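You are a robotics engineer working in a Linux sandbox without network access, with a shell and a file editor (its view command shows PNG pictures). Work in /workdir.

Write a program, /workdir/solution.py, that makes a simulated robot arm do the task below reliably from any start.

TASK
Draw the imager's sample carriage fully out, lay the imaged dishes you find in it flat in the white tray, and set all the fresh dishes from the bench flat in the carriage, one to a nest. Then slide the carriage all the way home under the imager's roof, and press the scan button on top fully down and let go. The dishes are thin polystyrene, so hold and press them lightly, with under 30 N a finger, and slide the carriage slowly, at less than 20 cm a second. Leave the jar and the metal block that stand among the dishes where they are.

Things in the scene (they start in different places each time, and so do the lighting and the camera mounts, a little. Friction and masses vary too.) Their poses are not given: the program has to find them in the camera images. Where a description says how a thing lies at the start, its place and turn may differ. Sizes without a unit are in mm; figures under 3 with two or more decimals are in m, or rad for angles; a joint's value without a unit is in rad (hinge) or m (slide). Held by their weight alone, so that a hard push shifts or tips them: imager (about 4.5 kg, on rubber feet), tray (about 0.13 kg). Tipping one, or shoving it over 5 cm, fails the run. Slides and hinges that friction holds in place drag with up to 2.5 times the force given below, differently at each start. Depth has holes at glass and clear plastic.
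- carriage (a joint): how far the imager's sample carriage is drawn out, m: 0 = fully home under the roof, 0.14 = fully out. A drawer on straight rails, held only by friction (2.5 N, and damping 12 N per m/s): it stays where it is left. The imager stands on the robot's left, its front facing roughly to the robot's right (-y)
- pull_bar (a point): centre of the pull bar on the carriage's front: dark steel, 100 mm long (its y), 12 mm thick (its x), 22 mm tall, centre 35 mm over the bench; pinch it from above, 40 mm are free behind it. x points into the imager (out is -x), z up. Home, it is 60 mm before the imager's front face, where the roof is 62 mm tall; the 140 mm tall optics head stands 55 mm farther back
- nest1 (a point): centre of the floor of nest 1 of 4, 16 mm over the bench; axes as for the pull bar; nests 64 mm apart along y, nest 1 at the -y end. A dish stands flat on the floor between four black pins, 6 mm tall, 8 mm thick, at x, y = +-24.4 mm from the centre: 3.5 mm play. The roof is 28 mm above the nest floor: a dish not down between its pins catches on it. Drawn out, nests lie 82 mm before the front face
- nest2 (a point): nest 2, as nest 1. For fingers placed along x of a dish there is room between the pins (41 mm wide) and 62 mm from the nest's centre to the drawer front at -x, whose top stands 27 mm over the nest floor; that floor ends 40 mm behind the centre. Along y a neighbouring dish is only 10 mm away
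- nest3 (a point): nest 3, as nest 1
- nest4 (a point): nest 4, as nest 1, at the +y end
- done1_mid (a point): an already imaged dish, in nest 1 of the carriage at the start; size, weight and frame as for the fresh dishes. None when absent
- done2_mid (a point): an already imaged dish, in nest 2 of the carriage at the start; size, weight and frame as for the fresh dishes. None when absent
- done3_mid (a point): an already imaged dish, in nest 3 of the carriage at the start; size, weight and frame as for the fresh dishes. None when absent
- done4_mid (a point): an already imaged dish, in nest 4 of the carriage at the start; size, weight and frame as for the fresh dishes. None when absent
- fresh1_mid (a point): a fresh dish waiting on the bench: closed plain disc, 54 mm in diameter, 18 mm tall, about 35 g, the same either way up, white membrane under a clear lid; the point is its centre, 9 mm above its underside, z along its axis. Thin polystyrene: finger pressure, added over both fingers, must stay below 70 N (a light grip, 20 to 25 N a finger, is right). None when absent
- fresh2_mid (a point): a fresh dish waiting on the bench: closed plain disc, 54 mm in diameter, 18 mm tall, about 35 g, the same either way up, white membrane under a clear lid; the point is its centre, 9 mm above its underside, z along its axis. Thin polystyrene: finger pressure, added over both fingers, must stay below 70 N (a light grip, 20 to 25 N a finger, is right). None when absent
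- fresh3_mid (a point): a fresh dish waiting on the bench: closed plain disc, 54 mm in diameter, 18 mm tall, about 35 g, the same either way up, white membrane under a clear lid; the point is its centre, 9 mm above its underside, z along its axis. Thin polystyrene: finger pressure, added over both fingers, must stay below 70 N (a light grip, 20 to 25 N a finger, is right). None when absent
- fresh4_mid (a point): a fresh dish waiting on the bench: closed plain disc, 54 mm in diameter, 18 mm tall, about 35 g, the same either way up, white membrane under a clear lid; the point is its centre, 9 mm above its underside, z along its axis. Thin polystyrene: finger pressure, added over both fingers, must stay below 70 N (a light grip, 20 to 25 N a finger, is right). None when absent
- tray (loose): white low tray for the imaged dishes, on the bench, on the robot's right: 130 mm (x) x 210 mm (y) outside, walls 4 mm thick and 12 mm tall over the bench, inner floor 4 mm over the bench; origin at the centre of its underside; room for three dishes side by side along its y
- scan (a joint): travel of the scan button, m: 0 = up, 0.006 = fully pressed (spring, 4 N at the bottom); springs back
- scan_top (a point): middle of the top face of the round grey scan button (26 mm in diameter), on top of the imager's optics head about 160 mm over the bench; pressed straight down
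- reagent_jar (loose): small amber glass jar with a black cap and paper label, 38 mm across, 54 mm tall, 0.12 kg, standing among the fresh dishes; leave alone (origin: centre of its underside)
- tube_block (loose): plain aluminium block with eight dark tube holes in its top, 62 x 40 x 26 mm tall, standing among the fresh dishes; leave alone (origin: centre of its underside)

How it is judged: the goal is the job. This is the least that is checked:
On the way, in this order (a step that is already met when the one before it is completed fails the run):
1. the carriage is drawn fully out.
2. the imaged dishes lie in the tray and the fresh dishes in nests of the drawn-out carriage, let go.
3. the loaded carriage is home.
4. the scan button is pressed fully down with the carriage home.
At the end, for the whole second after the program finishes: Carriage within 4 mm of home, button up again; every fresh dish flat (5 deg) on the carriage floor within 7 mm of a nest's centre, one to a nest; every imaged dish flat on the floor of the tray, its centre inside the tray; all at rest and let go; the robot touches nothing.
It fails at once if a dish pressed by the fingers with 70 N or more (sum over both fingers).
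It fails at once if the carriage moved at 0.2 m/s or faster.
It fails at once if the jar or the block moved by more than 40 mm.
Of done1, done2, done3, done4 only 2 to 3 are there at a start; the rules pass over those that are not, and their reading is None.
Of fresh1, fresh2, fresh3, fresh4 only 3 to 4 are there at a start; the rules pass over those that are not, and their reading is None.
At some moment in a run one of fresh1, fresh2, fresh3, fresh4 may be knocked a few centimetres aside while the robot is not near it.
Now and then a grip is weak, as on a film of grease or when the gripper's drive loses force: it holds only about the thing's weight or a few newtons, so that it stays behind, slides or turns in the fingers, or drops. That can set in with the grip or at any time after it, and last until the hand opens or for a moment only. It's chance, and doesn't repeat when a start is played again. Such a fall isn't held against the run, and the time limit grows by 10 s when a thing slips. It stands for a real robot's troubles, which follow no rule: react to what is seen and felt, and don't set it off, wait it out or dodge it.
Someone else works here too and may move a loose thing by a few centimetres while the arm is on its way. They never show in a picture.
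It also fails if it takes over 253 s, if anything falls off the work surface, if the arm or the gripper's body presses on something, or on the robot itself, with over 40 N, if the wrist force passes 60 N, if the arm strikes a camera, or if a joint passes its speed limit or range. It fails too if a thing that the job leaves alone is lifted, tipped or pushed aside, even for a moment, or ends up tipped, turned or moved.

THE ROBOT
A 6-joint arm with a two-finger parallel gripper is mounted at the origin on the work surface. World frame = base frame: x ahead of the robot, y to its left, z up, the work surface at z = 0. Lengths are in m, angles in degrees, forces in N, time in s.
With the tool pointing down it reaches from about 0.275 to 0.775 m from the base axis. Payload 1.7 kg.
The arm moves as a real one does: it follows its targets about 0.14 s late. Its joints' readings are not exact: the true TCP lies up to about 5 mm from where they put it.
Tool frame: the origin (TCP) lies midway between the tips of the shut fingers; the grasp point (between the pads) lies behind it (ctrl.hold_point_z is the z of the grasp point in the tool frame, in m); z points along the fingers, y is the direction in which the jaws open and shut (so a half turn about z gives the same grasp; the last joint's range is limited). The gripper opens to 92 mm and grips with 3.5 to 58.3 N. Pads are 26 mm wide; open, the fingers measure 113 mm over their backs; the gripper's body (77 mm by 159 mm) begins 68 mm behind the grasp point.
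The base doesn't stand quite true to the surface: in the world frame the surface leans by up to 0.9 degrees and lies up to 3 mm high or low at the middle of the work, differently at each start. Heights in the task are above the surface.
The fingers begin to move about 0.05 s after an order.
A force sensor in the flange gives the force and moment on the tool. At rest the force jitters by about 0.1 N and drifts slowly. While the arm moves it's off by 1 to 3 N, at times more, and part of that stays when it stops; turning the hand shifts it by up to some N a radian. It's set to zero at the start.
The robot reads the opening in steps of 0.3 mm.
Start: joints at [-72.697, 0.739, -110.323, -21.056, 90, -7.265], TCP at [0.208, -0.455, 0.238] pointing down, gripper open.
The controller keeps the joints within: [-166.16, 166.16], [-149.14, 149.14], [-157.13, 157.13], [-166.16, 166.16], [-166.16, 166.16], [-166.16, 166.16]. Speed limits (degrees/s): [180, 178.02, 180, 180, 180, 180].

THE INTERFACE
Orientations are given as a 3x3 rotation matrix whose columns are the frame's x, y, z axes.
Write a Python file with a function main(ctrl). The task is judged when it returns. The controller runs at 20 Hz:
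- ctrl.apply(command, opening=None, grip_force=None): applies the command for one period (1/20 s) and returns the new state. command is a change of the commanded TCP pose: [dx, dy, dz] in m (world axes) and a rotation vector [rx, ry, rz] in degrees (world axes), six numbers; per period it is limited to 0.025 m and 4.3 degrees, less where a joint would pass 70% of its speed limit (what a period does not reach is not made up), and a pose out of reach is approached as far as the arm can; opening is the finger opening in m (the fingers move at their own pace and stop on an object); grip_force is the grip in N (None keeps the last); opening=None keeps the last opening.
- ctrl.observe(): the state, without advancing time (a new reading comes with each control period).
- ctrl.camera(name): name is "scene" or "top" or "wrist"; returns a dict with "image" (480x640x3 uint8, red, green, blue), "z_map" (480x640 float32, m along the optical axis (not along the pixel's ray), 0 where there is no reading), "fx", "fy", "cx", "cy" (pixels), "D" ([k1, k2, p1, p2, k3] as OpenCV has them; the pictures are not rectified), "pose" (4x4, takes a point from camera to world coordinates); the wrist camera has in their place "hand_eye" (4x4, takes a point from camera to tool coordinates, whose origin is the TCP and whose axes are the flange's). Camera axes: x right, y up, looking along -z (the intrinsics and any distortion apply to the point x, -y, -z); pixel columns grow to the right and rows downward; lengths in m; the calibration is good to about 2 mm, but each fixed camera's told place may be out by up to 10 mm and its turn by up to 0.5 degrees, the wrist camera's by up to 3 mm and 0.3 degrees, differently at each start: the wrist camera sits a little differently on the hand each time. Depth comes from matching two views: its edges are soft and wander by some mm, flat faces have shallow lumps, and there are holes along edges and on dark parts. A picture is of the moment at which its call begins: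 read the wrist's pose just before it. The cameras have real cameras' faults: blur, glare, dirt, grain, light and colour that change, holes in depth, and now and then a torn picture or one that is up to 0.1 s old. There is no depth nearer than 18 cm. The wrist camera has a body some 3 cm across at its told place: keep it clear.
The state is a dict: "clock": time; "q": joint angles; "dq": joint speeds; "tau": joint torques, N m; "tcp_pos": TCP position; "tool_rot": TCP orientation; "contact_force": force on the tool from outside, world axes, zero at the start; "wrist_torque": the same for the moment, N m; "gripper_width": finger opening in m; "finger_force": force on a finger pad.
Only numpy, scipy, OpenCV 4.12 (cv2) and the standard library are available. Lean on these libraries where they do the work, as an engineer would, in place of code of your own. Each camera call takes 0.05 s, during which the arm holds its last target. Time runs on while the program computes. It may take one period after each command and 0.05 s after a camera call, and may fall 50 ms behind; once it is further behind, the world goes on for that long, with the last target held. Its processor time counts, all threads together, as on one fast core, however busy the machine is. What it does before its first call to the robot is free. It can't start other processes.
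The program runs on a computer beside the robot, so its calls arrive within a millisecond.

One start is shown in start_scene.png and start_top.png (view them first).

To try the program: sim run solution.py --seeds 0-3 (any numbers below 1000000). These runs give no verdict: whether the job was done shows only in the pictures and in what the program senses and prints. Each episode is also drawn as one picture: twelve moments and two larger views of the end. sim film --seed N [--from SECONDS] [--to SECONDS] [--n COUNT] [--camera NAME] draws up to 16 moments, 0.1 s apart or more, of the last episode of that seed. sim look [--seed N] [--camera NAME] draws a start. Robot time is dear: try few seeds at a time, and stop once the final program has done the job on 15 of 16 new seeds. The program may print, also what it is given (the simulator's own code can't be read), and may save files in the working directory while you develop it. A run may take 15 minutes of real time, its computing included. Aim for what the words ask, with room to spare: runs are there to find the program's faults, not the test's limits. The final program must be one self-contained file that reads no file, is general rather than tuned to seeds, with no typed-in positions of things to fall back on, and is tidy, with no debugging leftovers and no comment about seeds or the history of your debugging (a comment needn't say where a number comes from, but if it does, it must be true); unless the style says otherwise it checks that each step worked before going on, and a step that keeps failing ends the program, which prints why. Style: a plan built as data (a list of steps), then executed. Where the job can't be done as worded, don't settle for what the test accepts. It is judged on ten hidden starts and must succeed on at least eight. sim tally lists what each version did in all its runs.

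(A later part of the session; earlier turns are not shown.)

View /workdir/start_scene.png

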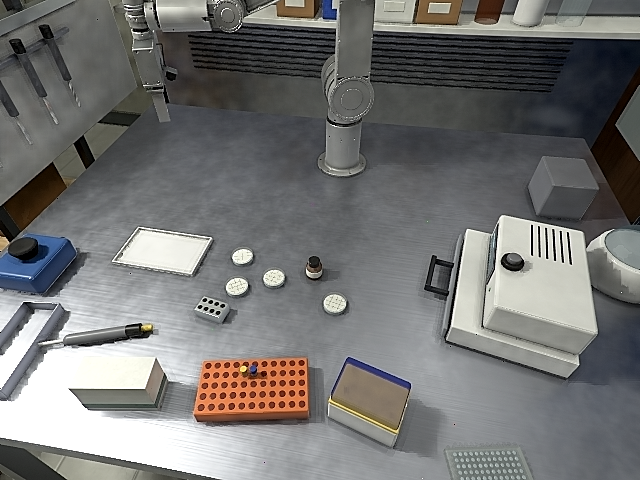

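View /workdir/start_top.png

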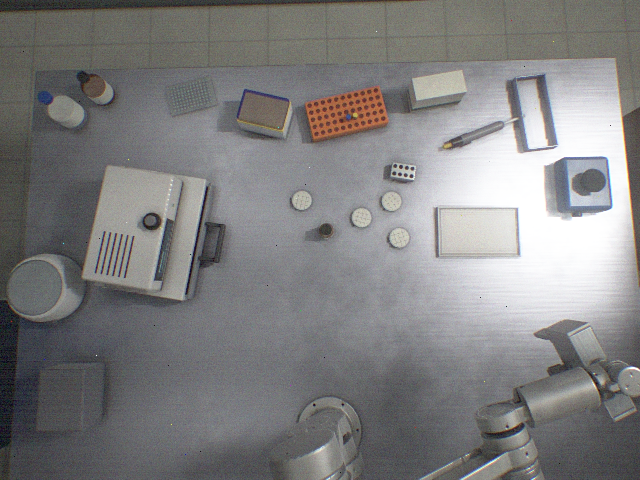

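```bash
cd /workdir; cat > solution.py <<'E'
"""Reload the imager: swap its imaged dishes for the fresh ones and start a scan.

The overhead camera gives a rough survey; every grasp and set-down is measured
again with the wrist camera just before it is made. The dishes' clear lids give
no depth, so a dish is found as a dish-shaped hole in the depth picture.

The job is a list of steps (make_plan). A step checks its own result and raises
Trouble if it is not right; run_plan tries it again, and ends the program with
the reason if it keeps failing.

Lengths are in metres and angles in radians. A "height" is above the bench.
"""
from dataclasses import dataclass, field
from typing import Callable

import cv2
import numpy as np
from scipy.optimize import least_squares, linear_sum_assignment
from scipy.spatial import cKDTree
from scipy.spatial.transform import Rotation

cv2.setNumThreads(1)

# Dishes and tray.
DISH_RADIUS, DISH_HEIGHT = 0.027, 0.018
TRAY_INNER = np.array([0.061, 0.101])       # half sizes
TRAY_WALL, TRAY_RIM, TRAY_FLOOR = 0.004, 0.012, 0.004
TRAY_SLOTS = np.array([[0.0, -0.064], [0.0, 0.064], [0.0, 0.0]])

# The imager, in the pull bar's frame (x into the imager). Boxes are (centre, half sizes).
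STROKE = 0.140
BAR_TOP, FRONT_TOP, ROOF_TOP, HEAD_TOP, BUTTON_TOP = 0.046, 0.043, 0.062, 0.140, 0.161
BAR_THICKNESS = 0.012
BAR_BOX = ((0.0, 0.0), (0.006, 0.050))
HANDLE_BOX = ((0.021, 0.0), (0.027, 0.050))
FRONT_BOX = ((0.052, 0.0), (0.004, 0.147))
BAR_TO_ROOF, BAR_TO_HEAD = 0.060, 0.115
BUTTON_TRAVEL = 0.006
NEST_FLOOR = 0.016
NESTS = np.array([[0.118, 0.064 * (n - 1.5)] for n in range(4)])
PINS = np.array([nest + 0.0244 * np.array([i, j]) for nest in NESTS for i in (-1, 1) for j in (-1, 1)])
PIN_RADIUS, PIN_HEIGHT = 0.004, 0.006

# The hand, in the tool frame.
FINGER_HALF_WIDTH, FINGER_THICKNESS = 0.013, 0.011
BODY_HALF, BODY_ABOVE_TIPS = (0.039, 0.080), 0.079
TIP_FRONT_X = 0.0120                        # the finger tips' edge that faces the camera
TIP_INNER_Y, TIP_OUTER_Y = 0.0000, 0.0090   # sides of a tip's outline, out from half the opening
REACH = (0.29, 0.77)

# How the hand works.
DISH_GRIP, BAR_GRIP = 20.0, 15.0
BAR_OPENING = 0.028
BAR_PINCH_HEIGHT = 0.030                    # the tips pass over dishes and the block
LOOK_HEIGHT, CARRY_HEIGHT, HIGH = 0.145, 0.095, 0.230
TRAVEL_SPEED, CARRY_SPEED, SLIDE_SPEED, CREEP_SPEED = 0.42, 0.32, 0.05, 0.014
PERIOD = 0.05
TRIES = 5


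class Trouble(Exception):
    """A step did not work out, but may if it is tried again."""


class Impossible(Exception):
    """The job cannot be done from here."""


# ---------------------------------------------------------------- geometry

def unit(angle):
    return np.stack([np.cos(angle), np.sin(angle)], axis=-1)


def norm(vectors):
    return np.linalg.norm(vectors, axis=-1)


def ahead(angle):
    """The same jaw direction, turned by half turns so that the hand faces away from the base."""
    return (angle + np.pi / 2) % np.pi - np.pi / 2


def box_distance(points, box):
    """Signed distance of 2-D points from an axis-aligned box."""
    beyond = np.abs(points - np.asarray(box[0])) - np.asarray(box[1])
    return norm(np.maximum(beyond, 0)) + np.minimum(beyond.max(axis=-1), 0)


def grid(half_sizes, step):
    """Points, indexed [x, y], of a grid centred on the origin."""
    axes = [step * np.arange(-round(half / step), round(half / step) + 1) for half in half_sizes]
    return np.stack(np.meshgrid(*axes, indexing="ij"), axis=-1)


def tool_rotation(heading, up):
    """Fingers against `up`, the tool's x axis along `heading`, the jaws across it."""
    y = np.cross(np.append(unit(heading), 0.0), up)
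    y /= norm(y)
    return np.column_stack([np.cross(y, -up), y, -up])


@dataclass
class Frame:
    """A place and turn on the bench."""
    origin: np.ndarray
    angle: float

    @property
    def axes(self):
        return unit(np.array([self.angle, self.angle + np.pi / 2]))

    def world(self, local):
        return self.origin + np.asarray(local) @ self.axes

    def local(self, world):
        return (np.asarray(world)[..., :2] - self.origin) @ self.axes.T

    def shifted(self, x, y=0.0):
        return Frame(self.world([x, y]), self.angle)


@dataclass
class Bench:
    """The bench's plane, z = slope . (x, y) + level."""
    slope: np.ndarray = field(default_factory=lambda: np.zeros(2))
    level: float = 0.0

    @property
    def up(self):
        normal = np.append(-self.slope, 1.0)
        return normal / norm(normal)

    def height(self, points):
        return points[..., 2] - points[..., :2] @ self.slope - self.level

    def point(self, xy, height):
        xy = np.asarray(xy)[..., :2]
        return np.concatenate([xy, (xy @ self.slope + self.level + height)[..., None]], axis=-1)

    def refitted(self, points, band, tolerance):
        """The lowest well-supported plane within `band` of this one (RANSAC, then least squares)."""
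        points = points[np.abs(self.height(points)) < band]
        if len(points) < 100:
            raise Trouble("the bench is not in view")
        terms = np.column_stack([points[:, :2], np.ones(len(points))])
        picks = np.random.default_rng(0).integers(len(points), size=(120, 4))
        planes = (np.linalg.pinv(terms[picks]) @ points[picks, 2:])[..., 0]
        off = points[:, 2] - planes @ terms.T
        support = (np.abs(off) < tolerance).sum(axis=1) - 4 * (off < -2 * tolerance).sum(axis=1)
        plane = planes[np.argmax(support)]
        for _ in range(3):
            near = np.abs(points[:, 2] - terms @ plane) < 1.5 * tolerance
            plane = np.linalg.lstsq(terms[near], points[near, 2], rcond=None)[0]
        return Bench(plane[:2], plane[2])


# ---------------------------------------------------------------- pictures

class Lens:
    """Converts between pixels and directions in a camera's frame."""

    def __init__(self, shot):
        self.focal = float(shot["fx"])
        self.matrix = np.array([[shot["fx"], 0, shot["cx"]], [0, shot["fy"], shot["cy"]], [0, 0, 1.0]])
        self.distortion = np.asarray(shot["D"], float)
        rows, columns = np.indices(shot["z_map"].shape)
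        self.rays = self.directions(np.stack([columns, rows], axis=-1)).astype(np.float32)

    def directions(self, pixels):
        flat = cv2.undistortPoints(np.asarray(pixels, float).reshape(-1, 1, 2), self.matrix, self.distortion)
        flat = flat.reshape(np.shape(pixels))
        return np.stack([flat[..., 0], -flat[..., 1], -np.ones(flat.shape[:-1])], axis=-1)

    def pixels(self, points):
        flat = points[..., :2] / points[..., 2:] * [-1, 1]
        square = (flat ** 2).sum(axis=-1, keepdims=True)
        k1, k2 = self.distortion[:2]
        return flat * (1 + k1 * square + k2 * square ** 2) * np.diag(self.matrix)[:2] + self.matrix[:2, 2]


def merge_depth(shots):
    """Mean depth of several pictures and the holes they share; holes from glare come and go."""
    depths = np.stack([shot["z_map"] for shot in shots])
    count = (depths > 0).sum(axis=0, dtype=np.float32)
    return depths.sum(axis=0) / np.maximum(count, 1), count == 0


def sample(picture, pixels, outside=0.0):
    return cv2.remap(picture.astype(np.float32), pixels.astype(np.float32), None, cv2.INTER_LINEAR,
                     borderValue=outside)


class View:
    """Several pictures from one standpoint, merged and levelled on the bench."""

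    def __init__(self, lens, shots, pose, bench, hand_row=None):
        self.lens, self.shots = lens, shots
        self.turn, self.eye = pose[:3, :3], pose[:3, 3]
        depth, hole = merge_depth(shots)
        self.rays = lens.rays @ self.turn.T.astype(np.float32)
        self.points = self.rays * depth[..., None] + self.eye.astype(np.float32)
        some = self.points[::8, ::8][~hole[::8, ::8]].astype(float)
        band, tolerance = (0.035, 0.003) if hand_row is None else (0.011, 0.001)
        self.bench = bench.refitted(some[norm(some[:, :2]) < 0.9], band, tolerance)
        self.height = np.where(hole, np.nan, self.bench.height(self.points)).astype(np.float32)
        # Below hand_row the fingers and their stereo shadows make holes too.
        self.last_row = len(hole) - 1 if hand_row is None else int(hand_row) - 3
        self.hole = cv2.medianBlur(hole.astype(np.uint8), 3)

    def pixels(self, points):
        return self.lens.pixels((points - self.eye) @ self.turn)

    def on_level(self, rows, columns, height):
        """Where the pixels' rays cross a level above the bench."""
        rays = self.rays[rows, columns]
        climb = rays[..., 2] - rays[..., :2] @ self.bench.slope
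        return self.eye + rays * ((height - self.bench.height(self.eye)) / climb)[..., None]

    def between(self, low, high):
        """The points seen in a band of heights."""
        return self.points[(self.height > low) & (self.height < high)].astype(float)

    def hole_depth(self):
        """For each pixel clear of the hand, how far inside a hole it lies, in pixels."""
        hole = self.hole.copy()
        hole[self.last_row:] = hole[0] = hole[:, 0] = hole[:, -1] = 0
        return cv2.distanceTransform(hole, cv2.DIST_L2, cv2.DIST_MASK_PRECISE)

    def obstacles(self, above=0.003):
        """Points on whatever stands on the bench, with wide holes taken for dish-high things."""
        height = cv2.medianBlur(np.nan_to_num(self.height), 3)[::3, ::3]
        solid = self.points[::3, ::3][(height > above) & (self.height[::3, ::3] > above)]
        radius = max(2, round(0.009 * self.lens.focal / self.bench.height(self.eye)))
        cores = (self.hole_depth() <= radius).astype(np.uint8)
        rows, columns = np.nonzero(cv2.distanceTransform(cores, cv2.DIST_L2, 5)[::3, ::3] <= radius)
        clear = self.on_level(3 * rows, 3 * columns, DISH_HEIGHT * 0.75)
        return np.vstack([solid, clear])

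    def match(self, evidence, height, guess, shape, half_sizes, passes):
        """Lay a flat shape at a known height on an evidence picture; returns (frame, score).

        Each pass is (grid step, shift searched, turn searched, turn step).
        """
        for step, shift, turn, turn_step in passes:
            template = shape(grid(half_sizes, step), step).astype(np.float32)
            template /= template[template > 0].sum()
            area = grid(np.asarray(template.shape) // 2 * step + round(shift / step) * step, step)
            angles = guess.angle + np.radians(np.arange(-turn, turn + 1e-6, turn_step))
            scores = []
            for angle in angles:
                spots = self.bench.point(Frame(guess.origin, angle).world(area), height)
                scores.append(cv2.matchTemplate(sample(evidence, self.pixels(spots)), template, cv2.TM_CCORR))
            scores = np.array(scores)
            a, x, y = peak(scores) - (np.array(scores.shape) - 1) / 2
            guess = Frame(guess.origin, angles.mean() + a * np.radians(turn_step)).shifted(x * step, y * step)
        return guess, scores.max()


def peak(scores):
    """Index of the highest score, refined by a parabola along each axis."""
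    best = np.array(np.unravel_index(np.argmax(scores), scores.shape))
    refined = best.astype(float)
    for axis, step in enumerate(np.eye(scores.ndim, dtype=int)):
        if 0 < best[axis] < scores.shape[axis] - 1:
            before, at, after = (scores[tuple(best + k * step)] for k in (-1, 0, 1))
            refined[axis] += 0.5 * (before - after) / min(before - 2 * at + after, -1e-9)
    return refined


def calibrate_wrist(lens, shots, opening):
    """Correct the wrist camera's told place from where it sees the finger tips.

    Returns the hand-eye matrix and the picture row of the tips.
    """
    hand_eye = np.array(shots[0]["hand_eye"], float)
    tips = np.array([[TIP_FRONT_X, -opening / 2 - TIP_INNER_Y, 0], [TIP_FRONT_X, opening / 2 + TIP_OUTER_Y, 0]])

    def expected(shift):
        return lens.pixels((tips - hand_eye[:3, 3] - shift) @ hand_eye[:3, :3])

    seen = ~merge_depth(shots)[1]
    marks = []
    for column, row in np.round(expected(0.0)).astype(int):
        strip = seen[row - 20:row + 20, column - 50:column - 20]
        tip_row = row + 19.5 - np.percentile(np.argmax(strip[::-1], axis=0), 30)
        rows = np.arange(4, 24) + int(tip_row)
        sides = column - 20.5 + np.argmax(seen[rows, column - 20:column + 60], axis=1)
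        line = least_squares(lambda k: k[0] + k[1] * (rows - tip_row) - sides, [np.median(sides), 0], loss="cauchy")
        marks.append([line.x[0], tip_row])
    marks = np.array(marks)
    fit = least_squares(lambda shift: (expected(shift) - marks).ravel(), np.zeros(3), x_scale=1e-3)
    if np.abs(fit.x).max() > 0.006:
        raise Trouble("the finger tips do not show clearly in the wrist camera")
    hand_eye[:3, 3] += fit.x
    return hand_eye, marks[:, 1].min()


# ---------------------------------------------------------------- finding dishes

CIRCLE = unit(np.linspace(0, 2 * np.pi, 72, endpoint=False))


@dataclass
class Sighting:
    """A dish's outline in one view, and the pose that explains it."""
    view: View
    edge: np.ndarray
    centre: np.ndarray
    axis: np.ndarray

    @property
    def base(self):
        """Height of the middle of the underside."""
        return self.view.bench.height(self.centre) - DISH_HEIGHT / 2

    def gaps(self, centre, axis):
        """How far each edge point lies outside the outline of a dish with this pose."""
        rim = DISH_RADIUS * CIRCLE @ tool_rotation(0.0, axis)[:, :2].T
        rims = np.vstack([rim + axis * DISH_HEIGHT / 2, rim - axis * DISH_HEIGHT / 2])
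        seen = (centre + rims - self.view.eye) @ self.view.turn
        support = (seen[:, :2] / -seen[:, 2:] @ CIRCLE.T).max(axis=0)
        return (self.edge @ CIRCLE.T - support).max(axis=1) * -seen[:, 2].mean()

    def centre_on(self, floor):
        """The centre, given that the dish lies flat on a floor of this height."""
        def place(xy):
            return self.view.bench.point(xy, floor + DISH_HEIGHT / 2)
        return place(robust_fit(lambda xy: self.gaps(place(xy), self.axis), self.centre[:2]))


def robust_fit(residuals, start, scale=0.0005):
    """Fit lengths so that the residuals vanish, paying little heed to those far beyond `scale`."""
    start = np.asarray(start, float)
    fit = least_squares(lambda k: residuals(start + scale * (k - 1)) / scale, np.ones(len(start)), loss="cauchy",
                        diff_step=0.05, xtol=0.01, ftol=1e-3, max_nfev=25)
    return start + scale * (fit.x - 1)


def hole_edge(view, centre, directions=CIRCLE):
    """Where the hole around a point ends along each direction, as camera directions."""
    middle = view.pixels(centre)
    radius = DISH_RADIUS * view.lens.focal / -((centre - view.eye) @ view.turn[:, 2])
    steps = np.arange(0.4 * radius, 1.6 * radius, 0.5)
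    inside = np.minimum.accumulate(sample(view.hole, middle + directions[:, None] * steps[:, None]), axis=1)
    edge = middle + directions * (steps[0] + 0.5 * inside.sum(axis=1) - 0.25)[:, None]
    usable = (inside[:, -1] < 0.5) & (edge > 2).all(axis=1) & (edge < [view.hole.shape[1] - 3, view.last_row]).all(axis=1)
    return view.lens.directions(edge[usable])[:, :2] if usable.any() else np.zeros((0, 2))


def sight_dish(view, guess):
    """Fit a level dish to the hole around `guess`; None if the hole is not a dish's."""
    sighting = Sighting(view, hole_edge(view, guess), guess, view.bench.up)
    if len(sighting.edge) < 0.4 * len(CIRCLE):
        return None
    pixel = norm(guess - view.eye) / view.lens.focal

    def residuals(centre):
        return np.append(sighting.gaps(centre, sighting.axis), (centre[2] - guess[2]) * 30 * pixel)

    for scale in (3 * pixel, pixel):
        sighting.centre = robust_fit(residuals, sighting.centre, scale)
    on_outline = np.abs(sighting.gaps(sighting.centre, sighting.axis)) < 0.0015 + pixel / 2
    plausible = on_outline.sum() > max(0.35 * len(CIRCLE), 0.55 * len(on_outline)) and -0.015 < sighting.base < 0.07
    return sighting if plausible else None


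def find_dishes(view):
    depth = view.hole_depth()
    radius = DISH_RADIUS * view.lens.focal / view.bench.height(view.eye)
    sightings = []
    while depth.max() > 0.68 * radius:
        row, column = np.unravel_index(np.argmax(depth), depth.shape)
        size = depth[row, column]
        cv2.circle(depth, (int(column), int(row)), int(max(size, 1.2 * radius)), 0, -1)
        guess = view.on_level(row, column, DISH_HEIGHT)
        if size < 1.5 * radius and norm(guess[:2]) < REACH[1] + 0.03:
            sighting = sight_dish(view, guess)
            if sighting and all(norm(sighting.centre - other.centre) > DISH_HEIGHT for other in sightings):
                sightings.append(sighting)
    return sightings


def dish_pose(far, near):
    """Centre and axis of a dish that may be tilted, from two sightings."""
    def pose(k):
        return k[:3], Rotation.from_rotvec(np.append(k[3:5], 0) / DISH_RADIUS).apply(near.axis)

    def residuals(k):
        centre, axis = pose(k)
        centre_far = far.view.bench.point(centre[:2] + k[5:], near.view.bench.height(centre))
        return np.concatenate([near.gaps(centre, axis), far.gaps(centre_far, axis), 0.3 * k[5:]])

    def cost(k):
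        return np.log1p((residuals(k) / 0.0005) ** 2).sum()

    level = np.concatenate([near.centre, np.zeros(2), (far.centre - near.centre)[:2]])
    if cost(level) < 0.3 * (len(far.edge) + len(near.edge)):
        return pose(level)
    leans = 0.35 * DISH_RADIUS * CIRCLE[::18]
    fits = [robust_fit(residuals, level + np.concatenate([np.zeros(3), lean, np.zeros(2)])) for lean in leans]
    best = min(fits, key=cost)
    return pose(best if norm(best[3:5]) > 0.15 * DISH_RADIUS and cost(best) < 0.7 * cost(level) else level)


# ---------------------------------------------------------------- finding the imager and the tray

def level_evidence(view, low, high):
    """1 where something is seen in a band of heights, below 0 where the view passes under it."""
    return ((view.height > low) & (view.height < high)) - 0.4 * (view.height <= low)


def soft(distance, step):
    """1 inside a shape, fading to 0 across its edge."""
    return 1 / (1 + np.exp(np.clip(distance / (0.7 * step), -30, 30)))


def rough_imager(view):
    """The pull bar's frame and the button's place, from the optics head in the overhead view."""
    level = (np.abs(view.height - HEAD_TOP) < 0.008) & (view.points[..., 1] > 0)
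    count, labels, stats, _ = cv2.connectedComponentsWithStats(level.astype(np.uint8))
    if count < 2:
        raise Trouble("the imager is not in view")
    head = labels == 1 + np.argmax(stats[1:, cv2.CC_STAT_AREA])
    head = cv2.morphologyEx(cv2.medianBlur(head.astype(np.uint8), 5), cv2.MORPH_OPEN, np.ones((5, 5), np.uint8))
    corners = cv2.boxPoints(cv2.minAreaRect(view.on_level(*np.nonzero(head), HEAD_TOP)[:, :2].astype(np.float32)))
    depthwise, widthwise = sorted([corners[1] - corners[0], corners[2] - corners[1]], key=norm)
    middle = Frame(corners.mean(axis=0).astype(float), np.arctan2(depthwise[1], depthwise[0]) % np.pi)
    button = view.between(BUTTON_TOP - 0.008, BUTTON_TOP + 0.008)
    button = button[box_distance(middle.local(button), ((0, 0), (norm(depthwise) / 2, norm(widthwise) / 2))) < 0]
    if len(button) < 20:
        raise Trouble("the scan button is not in view")
    return middle.shifted(-norm(depthwise) / 2 - BAR_TO_HEAD), np.median(button[:, :2], axis=0)


def find_bar(view, guess):
    def shape(points, step):
        return 2 * soft(box_distance(points, BAR_BOX), step) + soft(box_distance(points, FRONT_BOX), step)

    bar, score = view.match(level_evidence(view, FRONT_TOP - 0.004, BAR_TOP + 0.004), (BAR_TOP + FRONT_TOP) / 2,
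                            guess, shape, (0.064, 0.152), [(0.003, 0.036, 4, 2), (0.001, 0.004, 1.5, 0.5)])
    if score < 0.25:
        raise Trouble("the pull bar is not in view")
    return bar


def carriage_travel(view, bar):
    """How far the carriage is drawn out, from the gap between the bar and the roof's edge."""
    roof = bar.local(view.between(ROOF_TOP - 0.003, ROOF_TOP + 0.003))
    roof = roof[(np.abs(roof[:, 1]) < 0.10) & (roof[:, 0] > BAR_TO_ROOF - 0.01), 0]
    if len(roof) < 300:
        raise Trouble("the imager's roof is not in view")
    return np.percentile(roof, 2) - BAR_TO_ROOF - 0.001


def find_nests(view, guess):
    """The drawn-out carriage's frame, from its pins: dark spots that stand up from the floor."""
    grey = cv2.cvtColor(np.median([shot["image"] for shot in view.shots[:3]], axis=0).astype(np.uint8),
                        cv2.COLOR_RGB2GRAY)
    size = int(0.016 * view.lens.focal / view.bench.height(view.eye))
    around = cv2.morphologyEx(grey, cv2.MORPH_CLOSE, np.ones((size, size), np.uint8))
    dark = np.clip(2 * (1 - grey / np.maximum(around, 1)) - 0.3, 0, 1)
    raised = np.clip(np.nan_to_num(view.height - NEST_FLOOR) / PIN_HEIGHT, 0, 1)
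    evidence = np.where(view.height > NEST_FLOOR + 2 * PIN_HEIGHT, 0, dark + raised) / 2
    evidence[view.last_row:] *= 1 - view.hole[view.last_row:]
    middle = PINS.mean(axis=0)

    def shape(points, step):
        return soft(cKDTree(PINS - middle).query(points)[0] - PIN_RADIUS, step)

    frame, score = view.match(evidence, NEST_FLOOR + 0.7 * PIN_HEIGHT, guess.shifted(*middle), shape, (0.032, 0.128),
                              [(0.001, 0.007, 1.5, 0.5)])
    if score < 0.06:
        raise Trouble("the nests' pins are not in view")
    return frame.shifted(*-middle)


def rough_tray(view, region):
    """The tray's frame in the overhead view, where it shows as a low slab."""
    def shape(points, step):
        outside = box_distance(points, ((0, 0), TRAY_INNER + TRAY_WALL))
        slab, margin = soft(outside, step), soft(np.abs(outside - 0.014) - 0.009, step)
        return slab / slab.sum() - margin / margin.sum()

    height = np.nan_to_num(view.height, nan=TRAY_FLOOR / 2)
    high = cv2.dilate((height > TRAY_RIM + 0.002).astype(np.uint8), np.ones((7, 7), np.uint8))
    slab = cv2.blur(np.where(high, 0, np.clip(height / TRAY_FLOOR, -1, 2.5)), (3, 3))
    tray, score = view.match(slab, TRAY_FLOOR, region, shape, TRAY_INNER + 0.03,
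                             [(0.008, 0.3, 90, 10), (0.004, 0.012, 8, 2)])
    if score < 0.45:
        raise Trouble("the tray is not in view")
    return Frame(tray.origin, ahead(tray.angle))


def find_tray(view, guess):
    def shape(points, step):
        return soft(np.abs(box_distance(points, ((0, 0), TRAY_INNER + TRAY_WALL / 2))) - TRAY_WALL / 2, step)

    tray, score = view.match(level_evidence(view, TRAY_RIM - 0.005, TRAY_RIM + 0.003), TRAY_RIM - 0.001, guess, shape,
                             TRAY_INNER + 0.012, [(0.004, 0.072, 24, 3), (0.0015, 0.006, 2, 1)])
    if score < 0.15:
        raise Trouble("the tray's rim is not in view")
    return tray


def find_button(view, guess):
    top = view.between(BUTTON_TOP - 0.004, BUTTON_TOP + 0.006)
    top = top[norm(top[:, :2] - guess) < 0.045]
    if len(top) < 200:
        raise Trouble("the scan button is not in view")
    middle = np.percentile(top[:, :2], [3, 97], axis=0).mean(axis=0)
    return np.append(middle, np.median(top[norm(top[:, :2] - middle) < 0.010, 2]))


# ---------------------------------------------------------------- choosing grasps and routes

@dataclass
class Grasp:
    heading: float
    opening: float
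    rise: float         # finger tips above the dish's underside
    room: float         # least gap between the hand and anything else


def hand_room(obstacles, tips, rotation, inner, opening):
    """Least gap between the obstacles and a hand that comes down to `tips`, its pads from `inner` to `opening` apart."""
    local = (obstacles - tips) @ rotation
    across, above = np.abs(local[:, :2]), -local[:, 2]
    outer = opening / 2 + FINGER_THICKNESS
    finger = ((0, (inner / 2 + outer) / 2), (FINGER_HALF_WIDTH, (outer - inner / 2) / 2))
    # The fingers thicken upward, and the jar's unseen glass is wider than its cap.
    gaps = box_distance(across, finger) - 0.006 * (obstacles[:, 2] > 0.048)
    gaps = np.where(above > BODY_ABOVE_TIPS - 0.008, box_distance(across, ((0, 0), BODY_HALF)), gaps)
    return gaps[above > -0.002].min(initial=0.1)


def choose_grasp(obstacles, centre, axis, heading):
    """The roomiest grasp on a dish, preferring a deep, wide one near `heading`."""
    apart = norm(obstacles[:, :2] - centre[:2])
    obstacles = obstacles[(apart < 0.07) | ((apart < 0.11) & (obstacles[:, 2] > centre[2] + 0.05))]
    headings = ahead(heading + np.radians(np.arange(0, 180, 7.5)))
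    grasps = []
    for opening, rise in ((0.068, 0.005), (0.062, 0.005), (0.064, 0.0105)):
        tips = centre + axis * (rise - DISH_HEIGHT / 2)
        rooms = np.array([hand_room(obstacles, tips, tool_rotation(h, axis), 2 * DISH_RADIUS + 0.004, opening)
                          for h in headings])
        best = np.argmax(np.minimum(rooms, 0.014) - 0.003 * np.abs(headings - heading))
        grasps.append(Grasp(headings[best], opening, rise, rooms[best]))
        if rooms[best] > 0.004:
            break
    return max(grasps, key=lambda grasp: grasp.room)


def carriage_points(bar, bench):
    """Points on the carriage's handle, front and pins, for a given place of the bar."""
    handle, front = (np.add(centre, grid(half, 0.004).reshape(-1, 2)) for centre, half in (HANDLE_BOX, FRONT_BOX))
    pins = (PINS[:, None] + PIN_RADIUS * CIRCLE[::6]).reshape(-1, 2)
    return np.vstack([bench.point(bar.world(handle), BAR_TOP), bench.point(bar.world(front), FRONT_TOP),
                      bench.point(bar.world(pins), NEST_FLOOR + PIN_HEIGHT)])


def sweep_distance(bar, points):
    """Distance of points from the ground that the carriage covers on its way out from `bar`."""
    swept = [((x - STROKE / 2, y), (half_x + STROKE / 2, half_y)) for (x, y), (half_x, half_y) in (HANDLE_BOX, FRONT_BOX)]
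    return np.minimum(*(box_distance(bar.local(points), box) for box in swept))


def bezier(start, bend, goal, fractions):
    f = np.asarray(fractions)[:, None]
    return (1 - f) ** 2 * start + 2 * f * (1 - f) * bend + f ** 2 * goal


def choose_bend(start, goal, hazards):
    """Control point of a short, curved route that keeps clear of the hazards: (points, berth, weight) each."""
    side = np.array([start[1] - goal[1], goal[0] - start[0], 0.0])
    bends = (start + goal) / 2 + np.linspace(-0.9, 0.9, 19)[:, None] * side
    routes = np.array([bezier(start, bend, goal, np.linspace(0, 1, 30))[:, :2] for bend in bends])
    strides, spots = norm(np.diff(routes, axis=1)), routes[:, 1:]
    toll = 1 + 100 * ((norm(spots) < REACH[0]) | (norm(spots) > REACH[1]))
    for points, berth, weight in hazards:
        if len(points):
            toll = toll + weight * np.maximum(1 - cKDTree(points[:, :2]).query(spots)[0] / berth, 0)
    return bends[np.argmin((strides * toll).sum(axis=1))]


# ---------------------------------------------------------------- moving the arm

class Arm:
    """Smooth and guarded moves, on top of the controller's per-period changes of pose."""

    def __init__(self, ctrl):
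        self.ctrl = ctrl
        self.target, self.target_rotation = self.position, self.rotation

    @property
    def position(self):
        return np.array(self.ctrl.observe()["tcp_pos"])

    @property
    def rotation(self):
        return np.array(self.ctrl.observe()["tool_rot"])

    @property
    def force(self):
        return np.array(self.ctrl.observe()["contact_force"])

    @property
    def width(self):
        return self.ctrl.observe()["gripper_width"]

    def tick(self, shift=(0, 0, 0), turn=(0, 0, 0), **fingers):
        self.ctrl.apply(np.concatenate([shift, np.degrees(turn)]), **fingers)
        self.target = self.target + shift
        self.target_rotation = Rotation.from_rotvec(turn).as_matrix() @ self.target_rotation

    def wait(self, seconds):
        for _ in range(round(seconds / PERIOD)):
            self.tick()

    def tare(self):
        """The force read at rest; its zero wanders as the arm moves and the hand turns."""
        readings = []
        for _ in range(3):
            self.tick()
            readings.append(self.force)
        return np.mean(readings, axis=0)

    def set_fingers(self, opening, force=None, speed=0.25):
        start = self.width
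        for width in np.linspace(start, opening, int(abs(opening - start) / (speed * PERIOD)) + 2)[1:]:
            self.tick(opening=width, grip_force=force)
        self.wait(0.15)

    def glide(self, goal, rotation=None, speed=TRAVEL_SPEED, bend=None, stop=None):
        """Move smoothly to a pose; False if `stop()` cut the move short."""
        start = self.target
        bend = (start + goal) / 2 if bend is None else bend
        turn = np.zeros(3)
        if rotation is not None:
            # Turn about the vertical the way that keeps the last joint within its range.
            headings = [np.arctan2(r[1, 0], r[0, 0]) for r in (self.target_rotation, rotation)]
            turn = np.array([0, 0, headings[1] - headings[0]])
            rest = rotation @ (Rotation.from_rotvec(turn).as_matrix() @ self.target_rotation).T
            turn = turn + Rotation.from_matrix(rest).as_rotvec()
        length = norm(np.diff(bezier(start, bend, goal, np.linspace(0, 1, 10)), axis=0)).sum()
        duration = max(1.57 * length / speed, 1.57 * norm(turn) / np.radians(78), np.sqrt(3.5 * length), PERIOD)
        fractions = 0.5 - 0.5 * np.cos(np.linspace(0, np.pi, int(np.ceil(duration / PERIOD)) + 1))
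        for shift, part in zip(np.diff(bezier(start, bend, goal, fractions), axis=0), np.diff(fractions)):
            self.tick(shift, turn * part)
            if stop and stop():
                return False
        if rotation is not None:
            self.tick(turn=np.clip(Rotation.from_matrix(rotation @ self.target_rotation.T).as_rotvec(), -0.04, 0.04))
        return True

    def settle(self):
        """Wait until the arm is at rest, and make up for any motion the controller cut off."""
        for _ in range(2):
            self.wait(0.2)
            for _ in range(20):
                if np.abs(self.ctrl.observe()["dq"]).max() < 0.7:
                    break
                self.tick()
            goal, rotation = self.target, self.target_rotation
            if norm(goal - self.position) < 0.004 and Rotation.from_matrix(rotation @ self.rotation.T).magnitude() < 0.015:
                return
            self.target, self.target_rotation = self.position, self.rotation
            self.glide(goal, rotation)

    def back_off(self, distance=0.001):
        """Take the load off the fingers after a touch."""
        back = self.position - distance * self.rotation[:, 2]
        self.tick(np.clip(back - self.target, -0.02, 0.02))
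        self.wait(0.15)

    def lower(self, goal, slow_part):
        """Come down on `goal`, creeping the last part; False if something was touched on the way."""
        zero, up = self.tare(), -self.rotation[:, 2]

        def touched():
            return (self.force - zero) @ up > 4.5

        free = self.glide(goal + slow_part * up, speed=0.09, stop=touched)
        strides = int(np.ceil(slow_part / (CREEP_SPEED * PERIOD)))
        for shift in [-up * slow_part / strides] * strides + [np.zeros(3)] * 4:
            if not free:
                break
            self.tick(shift)
            free = not touched()
        if not free:
            self.back_off()
        return free


# ---------------------------------------------------------------- the job

@dataclass(eq=False)
class Dish:
    fresh: bool
    centre: np.ndarray
    base: float = 0.0       # height of its underside
    lost: bool = False      # dropped, or not found where it was
    placed: bool = False    # seen lying where it belongs
    tries: int = 0


class Job:
    """What is known of the scene, and the steps that act on it."""

    def __init__(self, ctrl):
        self.ctrl, self.arm = ctrl, Arm(ctrl)
        self.aside = (self.arm.position, self.arm.rotation)     # out of the overhead camera's way
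        self.lenses = {name: Lens(ctrl.camera(name)) for name in ("top", "wrist")}
        self.hand_eye = self.hand_row = None
        self.bench = Bench()
        self.bar = self.tray = self.button = None
        self.travel = 0.0       # how far the carriage is drawn out
        self.pinch_y = 0.0      # where along the bar it is pinched
        self.clutter = None     # points on all that stands on the bench, dishes aside
        self.dishes = []
        self.imaged = {}        # nest -> the dish found in it
        self.held = None
        self.hold = None        # the held dish's centre in the tool frame

    # -- seeing

    def shots(self, camera, count):
        return [self.ctrl.camera(camera) for _ in range(count)]

    def overhead(self):
        shots = self.shots("top", 3)
        return View(self.lenses["top"], shots, np.array(shots[0]["pose"]), Bench())

    def look(self):
        self.arm.settle()
        shots = self.shots("wrist", 1)
        tool = np.eye(4)
        tool[:3, :3], tool[:3, 3] = self.arm.rotation, self.arm.position
        view = View(self.lenses["wrist"], shots + self.shots("wrist", 2), tool @ self.hand_eye, self.bench, self.hand_row)
        self.bench = view.bench
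        return view

    def look_at(self, xy, heading, height=LOOK_HEIGHT, back=0.06):
        """Look from a little behind a spot, so that the fingers do not hide it."""
        standpoint = np.asarray(xy)[:2] - back * unit(heading)
        standpoint *= np.clip(norm(standpoint), *REACH) / norm(standpoint)
        self.go(standpoint, height, heading)
        return self.look()

    def recognise(self, view):
        """Match the dishes in view to the known ones; returns {dish: sighting} and the unmatched sightings."""
        seen = find_dishes(view)
        known = [dish for dish in self.dishes if dish is not self.held]
        apart = np.array([[norm((s.centre - d.centre)[:2]) for s in seen] for d in known]).reshape(len(known), len(seen))
        lost = np.array([dish.lost for dish in known], bool)[:, None]
        cost = np.where(lost, 0.05 + 0.05 * apart, np.where(apart < 0.08, apart, 0.2))
        found = {known[i]: seen[j] for i, j in zip(*linear_sum_assignment(cost)) if cost[i, j] < 0.2}
        for dish, sighting in found.items():
            dish.centre, dish.base, dish.lost = sighting.centre, sighting.base, False
        return found, [s for s in seen if all(s is not other for other in found.values())]

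    def search(self):
        """Move the arm aside and find the dishes and the tray again from overhead."""
        self.rise(LOOK_HEIGHT)
        self.arm.glide(*self.aside)
        self.arm.settle()
        view = self.overhead()
        self.recognise(view)
        self.tray = rough_tray(view, self.tray)

    # -- moving

    @property
    def bar_heading(self):
        """The heading that puts the jaws along the imager's x axis."""
        return self.bar.angle - np.pi / 2

    def rise(self, height):
        """Back straight out along the fingers, if the hand is lower than `height`."""
        short = height - self.bench.height(self.arm.target)
        if short > 0.001:
            self.arm.glide(self.arm.target - short * self.arm.target_rotation[:, 2], speed=0.25, stop=self.dropped)
            self.check_grip()

    def go(self, xy, height, heading):
        """Move over a spot; a dish is not carried over things that it would hit if it fell."""
        self.rise(min(height, CARRY_HEIGHT - 0.01))
        goal, bend, speed = self.bench.point(xy, height), None, TRAVEL_SPEED
        if self.held:
            others = np.array([dish.centre for dish in self.dishes if dish is not self.held and not dish.placed])
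            heights = self.bench.height(self.clutter)
            bend = choose_bend(self.arm.target, goal, [(self.clutter[heights > 0.02], 0.065, 20), (others, 0.07, 4),
                                                       (self.clutter[heights > 0.07], 0.13, 100)])
            speed = CARRY_SPEED
        self.arm.glide(goal, tool_rotation(heading, self.bench.up), speed, bend, stop=self.dropped)
        self.check_grip()

    def dropped(self):
        return self.held is not None and self.arm.width < DISH_RADIUS

    def check_grip(self):
        if self.dropped():
            self.arm.wait(0.3)
            if self.arm.width < 0.008:
                self.lose()

    def lose(self):
        dish, self.held = self.held, None
        dish.centre, dish.lost = self.bench.point(self.arm.position, DISH_HEIGHT / 2), True
        self.arm.set_fingers(0.068)
        self.arm.wait(0.5)
        raise Trouble("the dish slipped out of the fingers")

    # -- handling a dish

    def pick(self, dish):
        dish.tries += 1
        dish.placed = False
        heading = self.bar_heading if self.on_carriage(dish) else 0.0
        self.arm.tick(opening=0.068)
        far = self.recognise(self.look_at(dish.centre, heading))[0].get(dish)
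        if far is None:
            dish.lost = True
            self.search()
            raise Trouble("the dish is not where it was")
        grasp = self.plan_grasp(far, far.centre, far.axis, heading)
        near = sight_dish(self.look_at(far.centre, grasp.heading, max(far.base, 0) + 0.085, back=0.02), far.centre)
        if near is None or norm((near.centre - far.centre)[:2]) > 0.006:
            raise Trouble("the dish has moved")
        centre, axis = dish_pose(far, near)
        if axis @ near.axis < 0.99:
            grasp = self.plan_grasp(far, centre, axis, grasp.heading)
        else:
            floor = min((0.0, TRAY_FLOOR, NEST_FLOOR), key=lambda floor: abs(floor - near.base))
            centre = near.centre_on(floor) if abs(floor - near.base) < 0.002 else centre

        tips = centre + axis * (grasp.rise - DISH_HEIGHT / 2)
        self.arm.tick(opening=grasp.opening)
        self.arm.glide(tips + 0.055 * axis, tool_rotation(grasp.heading, axis))
        self.arm.settle()
        if not self.arm.lower(tips, 0.003):
            self.rise(CARRY_HEIGHT)
            raise Trouble("a finger touched something beside the dish")
        self.arm.set_fingers(2 * DISH_RADIUS - 0.002, DISH_GRIP, speed=0.06)
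        self.arm.set_fingers(0.0, speed=2.0)
        if abs(self.arm.width - 2 * DISH_RADIUS) > 0.003 or self.ctrl.observe()["finger_force"] < DISH_GRIP / 2:
            self.arm.set_fingers(grasp.opening)
            self.rise(CARRY_HEIGHT)
            raise Trouble("the grip on the dish is not firm")
        self.held = dish
        self.hold = (centre - self.arm.position) @ self.arm.rotation * [1, 0, 1]

    def plan_grasp(self, sighting, centre, axis, heading):
        view = sighting.view
        seen = view.obstacles(above=0.003 if axis @ sighting.axis > 0.99 else -0.002)
        off_axis = norm(np.cross(seen - centre, axis))
        seen = seen[off_axis > DISH_RADIUS + 0.005]
        tall = self.clutter[self.bench.height(self.clutter) > 0.075]
        grasp = choose_grasp(np.vstack([seen, tall, carriage_points(self.bar, view.bench)]), centre, axis, heading)
        if grasp.room < 0.0015:
            raise Trouble("there is no room for the fingers beside the dish")
        return grasp

    def held_true(self, view):
        """Whether the dish still sits in the fingers as it was gripped, judged by its front edge."""
        centre = self.arm.position + self.arm.rotation @ self.hold
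        front = hole_edge(view, centre, unit(np.radians(np.linspace(-95, -45, 20))))
        if len(front) < 5:
            return True     # something clear lies behind it, and hides the edge
        gap = np.percentile(Sighting(view, front, centre, None).gaps(centre, -self.arm.rotation[:, 2]), 25)
        if gap < -0.011:
            self.lose()
        return abs(gap) < 0.0016 and abs(self.arm.width - 2 * DISH_RADIUS) < 0.002

    def check_hold(self, view):
        if not self.held_true(view):
            self.park()
            raise Trouble("the dish shifted in the fingers and was set down")

    def put(self, xy, floor, heading, slow_part):
        """Set the held dish down, let go and look at it; returns its sighting."""
        dish, up = self.held, self.bench.up
        rotation = tool_rotation(heading, up)
        centre = self.bench.point(xy, floor + DISH_HEIGHT / 2)
        tips = centre - rotation @ self.hold
        self.arm.glide(tips + (0.060 - floor) * up, rotation, CARRY_SPEED, stop=self.dropped)
        self.check_grip()
        self.arm.settle()
        self.arm.lower(tips, slow_part)
        self.arm.set_fingers(2 * DISH_RADIUS + 0.010, speed=0.08)
        self.held, dish.centre = None, centre
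        sighting = self.recognise(self.look_at(xy, heading, CARRY_HEIGHT + floor, back=0.03))[0].get(dish)
        if sighting is None:
            dish.lost = True
            raise Trouble("the dish is not where it was set down")
        return sighting

    def park(self):
        """Set the held dish down on free bench, out of the carriage's way."""
        here = self.arm.position[:2]
        spots = here + grid((0.4, 0.4), 0.02).reshape(-1, 2)
        spots = spots[(norm(spots) > REACH[0] + 0.06) & (norm(spots) < REACH[1] - 0.1) & (spots[:, 0] > REACH[0])]
        others = [dish.centre for dish in self.dishes if dish is not self.held]
        taken = np.vstack([self.clutter, *(centre + DISH_RADIUS * np.pad(CIRCLE, ((0, 0), (0, 1))) for centre in others)])
        room = np.min([cKDTree(taken[:, :2]).query(spots)[0], sweep_distance(self.bar.shifted(self.travel), spots),
                       box_distance(self.tray.local(spots), ((0, 0), TRAY_INNER))], axis=0)
        spot = spots[np.argmax(np.minimum(room, 0.085) - 0.05 * norm(spots - here))]
        view = self.look_at(spot, 0.0, CARRY_HEIGHT + 0.02)
        slow_part = 0.005 if self.held_true(view) else 0.024
        seen = view.obstacles()
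        seen = seen[norm(seen[:, :2] - self.arm.position[:2]) > 0.045]      # leave out the held dish
        spots = spot + grid((0.02, 0.02), 0.01).reshape(-1, 2)
        room = cKDTree(seen[:, :2]).query(spots)[0]
        if room.max() < 0.048:
            self.clutter = np.vstack([self.clutter, seen])
            raise Trouble("there is no free bench here to set the dish on")
        self.put(spots[np.argmax(np.minimum(room, 0.06) - 0.1 * norm(spots - spot))], 0.0, 0.0, slow_part)

    def on_carriage(self, dish):
        return self.travel > 0 and box_distance(self.bar.local(dish.centre), ((0.11, 0), (0.06, 0.15))) < 0

    def nest_of(self, sighting):
        """The nest that a dish lies flat in, or None."""
        offsets = norm(NESTS - self.bar.local(sighting.centre_on(NEST_FLOOR)))
        pins = norm(PINS - self.bar.local(sighting.centre_on(NEST_FLOOR))).min() - PIN_RADIUS
        seated = offsets.min() < 0.006 and pins > DISH_RADIUS - 0.0003 and abs(sighting.base - NEST_FLOOR) < 0.0028
        return int(np.argmin(offsets)) if seated else None

    def in_tray(self, sighting):
        inside = -box_distance(self.tray.local(sighting.centre_on(TRAY_FLOOR)), ((0, 0), TRAY_INNER))
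        return inside > DISH_RADIUS - 0.001 and abs(sighting.base - TRAY_FLOOR) < 0.0035

    # -- handling the carriage

    def measure_bar(self):
        self.arm.tick(opening=BAR_OPENING)
        view = self.look_at(self.bar.origin, self.bar_heading, back=0.04)
        self.bar = find_bar(view, self.bar)
        self.travel = carriage_travel(view, self.bar)
        return view

    def slide(self, goal):
        """Pinch the bar, slide the carriage to the travel `goal`, let go and measure the result."""
        rotation = tool_rotation(self.bar_heading, self.bench.up)
        pinch = self.bar.world([0, self.pinch_y])
        self.arm.glide(self.bench.point(pinch, BAR_TOP + 0.02), rotation)
        self.arm.settle()
        if not self.arm.lower(self.bench.point(pinch, BAR_PINCH_HEIGHT), 0.002):
            raise Trouble("a finger touched something beside the pull bar")
        zero = self.arm.tare()
        self.arm.set_fingers(BAR_THICKNESS - 0.002, BAR_GRIP, speed=0.04)
        self.arm.set_fingers(0.0, speed=2.0)
        start, sign = self.arm.position, np.sign(self.travel - goal)
        along = self.bench.point(self.bar.world([sign, 0]), 0) - self.bench.point(self.bar.origin, 0)
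        outcome = self.drag(along, abs(goal - self.travel), zero, to_stop=goal in (0.0, STROKE))
        self.bar = self.bar.shifted(sign * (self.arm.position - start) @ along)
        self.arm.set_fingers(max(BAR_OPENING - 0.004, self.arm.width), speed=0.05)
        self.rise(CARRY_HEIGHT)
        self.measure_bar()
        if outcome:
            raise Trouble(outcome)
        if abs(self.travel - goal) > 0.004:
            raise Trouble(f"the carriage stands {1000 * self.travel:.0f} mm out, not {1000 * goal:.0f} mm")

    def drag(self, along, distance, zero, to_stop):
        """Move the pinched bar, yielding sideways; returns what went wrong, or None."""
        start, speed, drags = self.arm.position, 0.0, []
        for _ in range(300):
            force = self.arm.force - zero
            resistance = -force @ along
            left = distance - (self.arm.position - start) @ along
            if abs(self.arm.width - BAR_THICKNESS) > 0.003:
                return "the grip on the pull bar gave way"
            running = np.median(drags) if len(drags) > 5 else 8.0
            if resistance > running + (6 if left < 0.005 else 11):
                self.arm.tick(0.5 * along * ((self.arm.position - self.arm.target) @ along))
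                return None if left < 0.005 else "the carriage caught on something"
            if left < (-0.008 if to_stop else 0.0):
                return "the carriage's end stop was not felt" if to_stop else None
            if speed > 0.02:
                drags.append(resistance)
            speed = min(speed + 0.006, SLIDE_SPEED, max(0.008, 2.2 * (left - 0.004)))
            sideways = force + resistance * along
            self.arm.tick(along * speed * PERIOD + np.clip(2e-5 * sideways, -0.0003, 0.0003))
        return "the carriage does not move"

    # -- the plan's steps

    def calibrate(self):
        self.hand_eye, self.hand_row = calibrate_wrist(self.lenses["wrist"], self.shots("wrist", 5), self.arm.width)

    def survey(self):
        view = self.overhead()
        self.bar, self.button = rough_imager(view)
        self.tray = rough_tray(view, Frame(np.array([np.mean(REACH), -np.mean(REACH) / 2]), 0.0))
        self.dishes = [Dish(True, sighting.centre) for sighting in find_dishes(view)]
        if not 3 <= len(self.dishes) <= len(NESTS):
            raise Trouble(f"{len(self.dishes)} fresh dishes are in view")
        points = view.obstacles(above=0.011)
        heights = view.bench.height(points)
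        keep = (heights < BUTTON_TOP + 0.01) & (norm(points[:, :2]) < 1.0)
        keep &= box_distance(self.bar.local(points), HANDLE_BOX) > 0.015
        for dish in self.dishes:
            keep &= norm(points[:, :2] - dish.centre[:2]) > DISH_RADIUS + 0.008
        self.clutter = self.bench.point(points[keep], heights[keep])

    def clear_way(self):
        """Move aside any dish that the carriage would push or hem in."""
        if self.held:
            self.park()
        for _ in range(len(self.dishes) + 1):
            points = []
            for y in (0.085, -0.085):
                view = self.look_at(self.bar.world([-0.06, y]), self.bar_heading, LOOK_HEIGHT + 0.03, back=0.055)
                self.recognise(view)
                points.append(view.obstacles())
            self.recognise(self.measure_bar())
            blockers = self.in_the_way(np.vstack(points))
            if not blockers:
                return
            for dish in sorted(blockers, key=lambda dish: dish.tries):
                self.pick(dish)
                self.park()
        raise Trouble("a dish stays in the carriage's way")

    def in_the_way(self, obstacles):
        """The dishes to move before the carriage is drawn out; also chooses where to pinch the bar."""
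        home = self.bar.shifted(self.travel)
        out = home.shifted(-STROKE)
        obstacles = obstacles[self.bar.local(obstacles)[:, 0] < FRONT_BOX[0][0] - 0.015]
        obstacles = obstacles[box_distance(self.bar.local(obstacles), HANDLE_BOX) > 0.012]
        standing = obstacles[self.bench.height(obstacles) > DISH_HEIGHT + 0.004]
        if (sweep_distance(home, standing) < -0.002).sum() > 10:
            raise Impossible("something that must be left alone stands in the carriage's way")
        rotation = tool_rotation(self.bar_heading, self.bench.up)
        choices = (0.0, 0.008, -0.008, 0.016, -0.016)
        rooms = [hand_room(standing, self.bench.point(out.world([0, y]), BAR_PINCH_HEIGHT), rotation, 0.0, BAR_OPENING)
                 for y in choices]
        self.pinch_y = choices[np.argmax(np.minimum(rooms, 0.01))]

        def blocks(dish):
            distance = sweep_distance(home, dish.centre)
            if distance < DISH_RADIUS + 0.008 or distance > 0.07:
                return distance < 0.07
            around = obstacles[norm(obstacles[:, :2] - dish.centre[:2]) > DISH_RADIUS + 0.005]
            around = np.vstack([around, carriage_points(out, self.bench)])
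            return choose_grasp(around, dish.centre, self.bench.up, 0.0).room < 0.005

        return [dish for dish in self.dishes if not dish.placed and not self.on_carriage(dish) and blocks(dish)]

    def draw_out(self):
        if self.bench.height(self.arm.target) < LOOK_HEIGHT - 0.01:
            self.measure_bar()
        self.slide(STROKE)

    def view_nests(self):
        self.arm.tick(opening=0.092)
        view = self.look_at(self.bar.world(NESTS.mean(axis=0)), self.bar_heading, HIGH + 0.04, back=0.045)
        return view

    def read_nests(self):
        """Note the imaged dishes, from two looks that each cover half the carriage."""
        for pair in ((2, 3), (0, 1)):
            view = self.look_at(self.bar.world(NESTS[list(pair)].mean(axis=0)), self.bar_heading, back=0.05)
            self.bar = find_nests(view, self.bar)
            for sighting in find_dishes(view):
                offsets = norm(NESTS - self.bar.local(sighting.centre))
                if offsets.min() < 0.015 and np.argmin(offsets) in pair:
                    self.imaged[int(np.argmin(offsets))] = Dish(False, sighting.centre, NEST_FLOOR)
        if not 2 <= len(self.imaged) <= len(TRAY_SLOTS):
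            raise Trouble(f"{len(self.imaged)} imaged dishes are in view")
        self.dishes += self.imaged.values()

    def unload(self, nest):
        if nest in self.imaged:
            self.to_tray(self.imaged[nest])

    def to_tray(self, dish):
        if self.held is not dish:
            self.pick(dish)
        view = self.look_at(self.tray.origin, self.tray.angle, LOOK_HEIGHT - 0.015)
        self.check_hold(view)
        before, self.tray = self.tray, find_tray(view, self.tray)
        for other in self.dishes:
            if other.placed and not other.fresh:
                other.centre = np.append(self.tray.world(before.local(other.centre)), other.centre[2])
        self.recognise(view)
        spots = np.vstack([TRAY_SLOTS, grid((0.012, 0.070), 0.004).reshape(-1, 2)])
        room = -box_distance(spots, ((0, 0), TRAY_INNER)) - DISH_RADIUS
        fingers = ((0, 0), (DISH_RADIUS + 0.005 + FINGER_THICKNESS, FINGER_HALF_WIDTH))
        for other in self.dishes:
            if other is not dish:
                offsets = self.tray.local(other.centre) - spots
                room = np.min([room, norm(offsets) - 2 * DISH_RADIUS, box_distance(offsets, fingers) - DISH_RADIUS], axis=0)
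        if room.max() < 0.002:
            raise Trouble("there is no room in the tray")
        spot = self.tray.world(spots[np.argmax(np.minimum(room, 0.006))])
        if not self.in_tray(self.put(spot, TRAY_FLOOR, self.tray.angle - np.pi / 2, 0.009)):
            raise Trouble("the dish does not lie flat in the tray")
        dish.placed = True

    def load(self):
        """Put the next fresh dish in a free nest; one that lies badly on the carriage comes first."""
        waiting = [dish for dish in self.dishes if dish.fresh and not dish.placed]
        if not waiting:
            return
        dish = self.held or min(waiting, key=lambda d: (not d.lost, not self.on_carriage(d), d.tries,
                                                        norm(self.bar.local(d.centre))))
        if self.held is not dish:
            self.pick(dish)
        nest = self.free_nests()[0]
        view = self.look_at(self.bar.world(NESTS[nest]), self.bar_heading, CARRY_HEIGHT + 0.005)
        self.check_hold(view)
        self.bar = find_nests(view, self.bar)
        self.recognise(view)
        if nest not in self.free_nests():
            raise Trouble("the nest is not free")
        sighting = self.put(self.bar.world(NESTS[nest]), NEST_FLOOR, self.bar_heading, 0.009)
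        self.bar = find_nests(sighting.view, self.bar)
        if self.nest_of(sighting) is None:
            raise Trouble("the dish is not down between its pins")
        dish.placed = True

    def free_nests(self):
        others = np.array([self.bar.local(dish.centre) for dish in self.dishes if dish is not self.held])
        free = [n for n, nest in enumerate(NESTS) if norm(others - nest).min() > 2 * DISH_RADIUS + 0.002]
        if not free:
            self.park()
            raise Trouble("no nest is free")
        return free[::-1]

    def check_dishes(self):
        """See that no dish has been disturbed or left behind, and put right any that has."""
        for dish in self.dishes:
            if not dish.placed:
                self.load() if dish.fresh else self.to_tray(dish)
        seated = set()
        for pair in ((0, 1), (2, 3)):
            view = self.look_at(self.bar.world(NESTS[list(pair)].mean(axis=0)), self.bar_heading, back=0.05)
            self.bar = find_nests(view, self.bar)
            seated |= {dish for dish, sighting in self.recognise(view)[0].items() if self.nest_of(sighting) in pair}
        view = self.overhead()
        tray = rough_tray(view, self.tray)
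        inside = sum(box_distance(tray.local(s.centre), ((0, 0), TRAY_INNER)) < 0.005 - DISH_RADIUS for s in find_dishes(view))
        if inside != len(self.imaged):
            view = self.look_at(tray.origin, tray.angle)
            self.tray = find_tray(view, tray)
            seated |= {dish for dish, sighting in self.recognise(view)[0].items() if self.in_tray(sighting)}
        else:
            seated |= set(self.imaged.values())
        for dish in self.dishes:
            dish.placed = dish in seated
        if len(seated) < len(self.dishes):
            raise Trouble("a dish is out of place")

    def slide_home(self):
        self.measure_bar()
        self.slide(0.0)

    def press_scan(self):
        self.arm.tick(opening=0.0, grip_force=BAR_GRIP)
        self.rise(HIGH)
        top = find_button(self.look_at(self.button, self.bar_heading, HIGH, back=0.0), self.button)
        up = self.bench.up
        self.arm.glide(top + 0.012 * up)
        self.arm.settle()
        zero = self.arm.tare()
        self.arm.glide(top + 0.001 * up, speed=0.03)
        force, depth = 0.0, 0.0
        while force < 6.5 and depth < BUTTON_TRAVEL + 0.005:
            self.arm.tick(-up * PERIOD * (0.006 if depth < BUTTON_TRAVEL - 0.003 else 0.002))
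            force, depth = (self.arm.force - zero) @ up, (top - self.arm.position) @ up
        self.arm.wait(0.25)
        self.arm.back_off()
        self.rise(HIGH)
        if force < 6.5 or abs(depth - BUTTON_TRAVEL) > 0.0025:
            raise Trouble(f"the button stopped after {1000 * depth:.1f} mm, at {force:.1f} N")
        if abs(find_button(self.look(), self.button)[2] - top[2]) > 0.002:
            raise Trouble("the button did not come up again")


@dataclass
class Step:
    name: str
    action: Callable
    arguments: tuple = ()


def make_plan(job):
    nests = range(len(NESTS))
    return [
        Step("calibrate the wrist camera", job.calibrate),
        Step("survey the bench", job.survey),
        Step("clear the carriage's way", job.clear_way),
        Step("draw the carriage out", job.draw_out),
        Step("find the imaged dishes", job.read_nests),
        *(Step(f"empty nest {nest + 1} into the tray", job.unload, (nest,)) for nest in nests),
        *(Step(f"load fresh dish {count + 1}, if there is one", job.load) for count in nests),
        Step("check the nests and the tray", job.check_dishes),
        Step("slide the carriage home", job.slide_home),
        Step("press the scan button", job.press_scan),
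    ]


def run_plan(ctrl, plan):
    for step in plan:
        for attempt in range(1, TRIES + 1):
            try:
                step.action(*step.arguments)
                print(f"{ctrl.observe()['clock']:6.1f} s  done: {step.name}")
                break
            except Trouble as trouble:
                print(f"{ctrl.observe()['clock']:6.1f} s  try {attempt} to {step.name} failed: {trouble}")
        else:
            raise Impossible(f"could not {step.name} in {TRIES} tries")


def main(ctrl):
    try:
        run_plan(ctrl, make_plan(Job(ctrl)))
        print("The job is done.")
    except Impossible as reason:
        print(f"Stopped: {reason}.")
E
cat > t1.py <<'E'
import pickle,time,numpy as np,solution as S
np.set_printoptions(precision=4,suppress=True,linewidth=200)
sh=[];Lt=Lw=None
for s in range(26):
    d=pickle.load(open(f'snaps/{s}.pkl','rb'))
    Lt=Lt or S.Lens(d['top'][0]); Lw=Lw or S.Lens(d['wrist'][0])
    try:
        he,row=S.calibrate_wrist(Lw,d['wrist'],.092); sh.append((he[:3,3]-d['wrist'][0]['hand_eye'][:3,3])*1e3)
    except S.Trouble as e: print(e)
    t=time.process_time(); v=S.View(Lt,d['top'],d['top'][0]['pose'],S.Bench()); t1=time.process_time()
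    bar,btn=S.rough_imager(v); t2=time.process_time(); tray=S.rough_tray(v,S.Frame(np.array([.53,-.265]),0.)); t3=time.process_time(); D=S.find_dishes(v); t4=time.process_time()
    cap=v.between(.048,.06); cap=cap[(cap[:,0]<.68)&(cap[:,0]>.3)&(bar.local(cap)[:,0]<-.03)&(cap[:,1]>-.2)]; jar=np.median(cap,0)
    print(s,sh[-1].round(1),row,'bar',bar.origin,round(np.degrees(bar.angle)),'btn',bar.local(btn),'tray',tray.origin,round(np.degrees(tray.angle)),'dish',[int(1e3*S.sweep_distance(bar,x.centre))-27 for x in D],'jar',int(1e3*S.sweep_distance(bar,jar))-19,bar.local(jar).round(3),np.diff([t,t1,t2,t3,t4]).round(2))
print(np.mean(sh,0),np.std(sh,0),np.min(sh,0),np.max(sh,0))
E
OPENBLAS_NUM_THREADS=1 python3 t1.py
```

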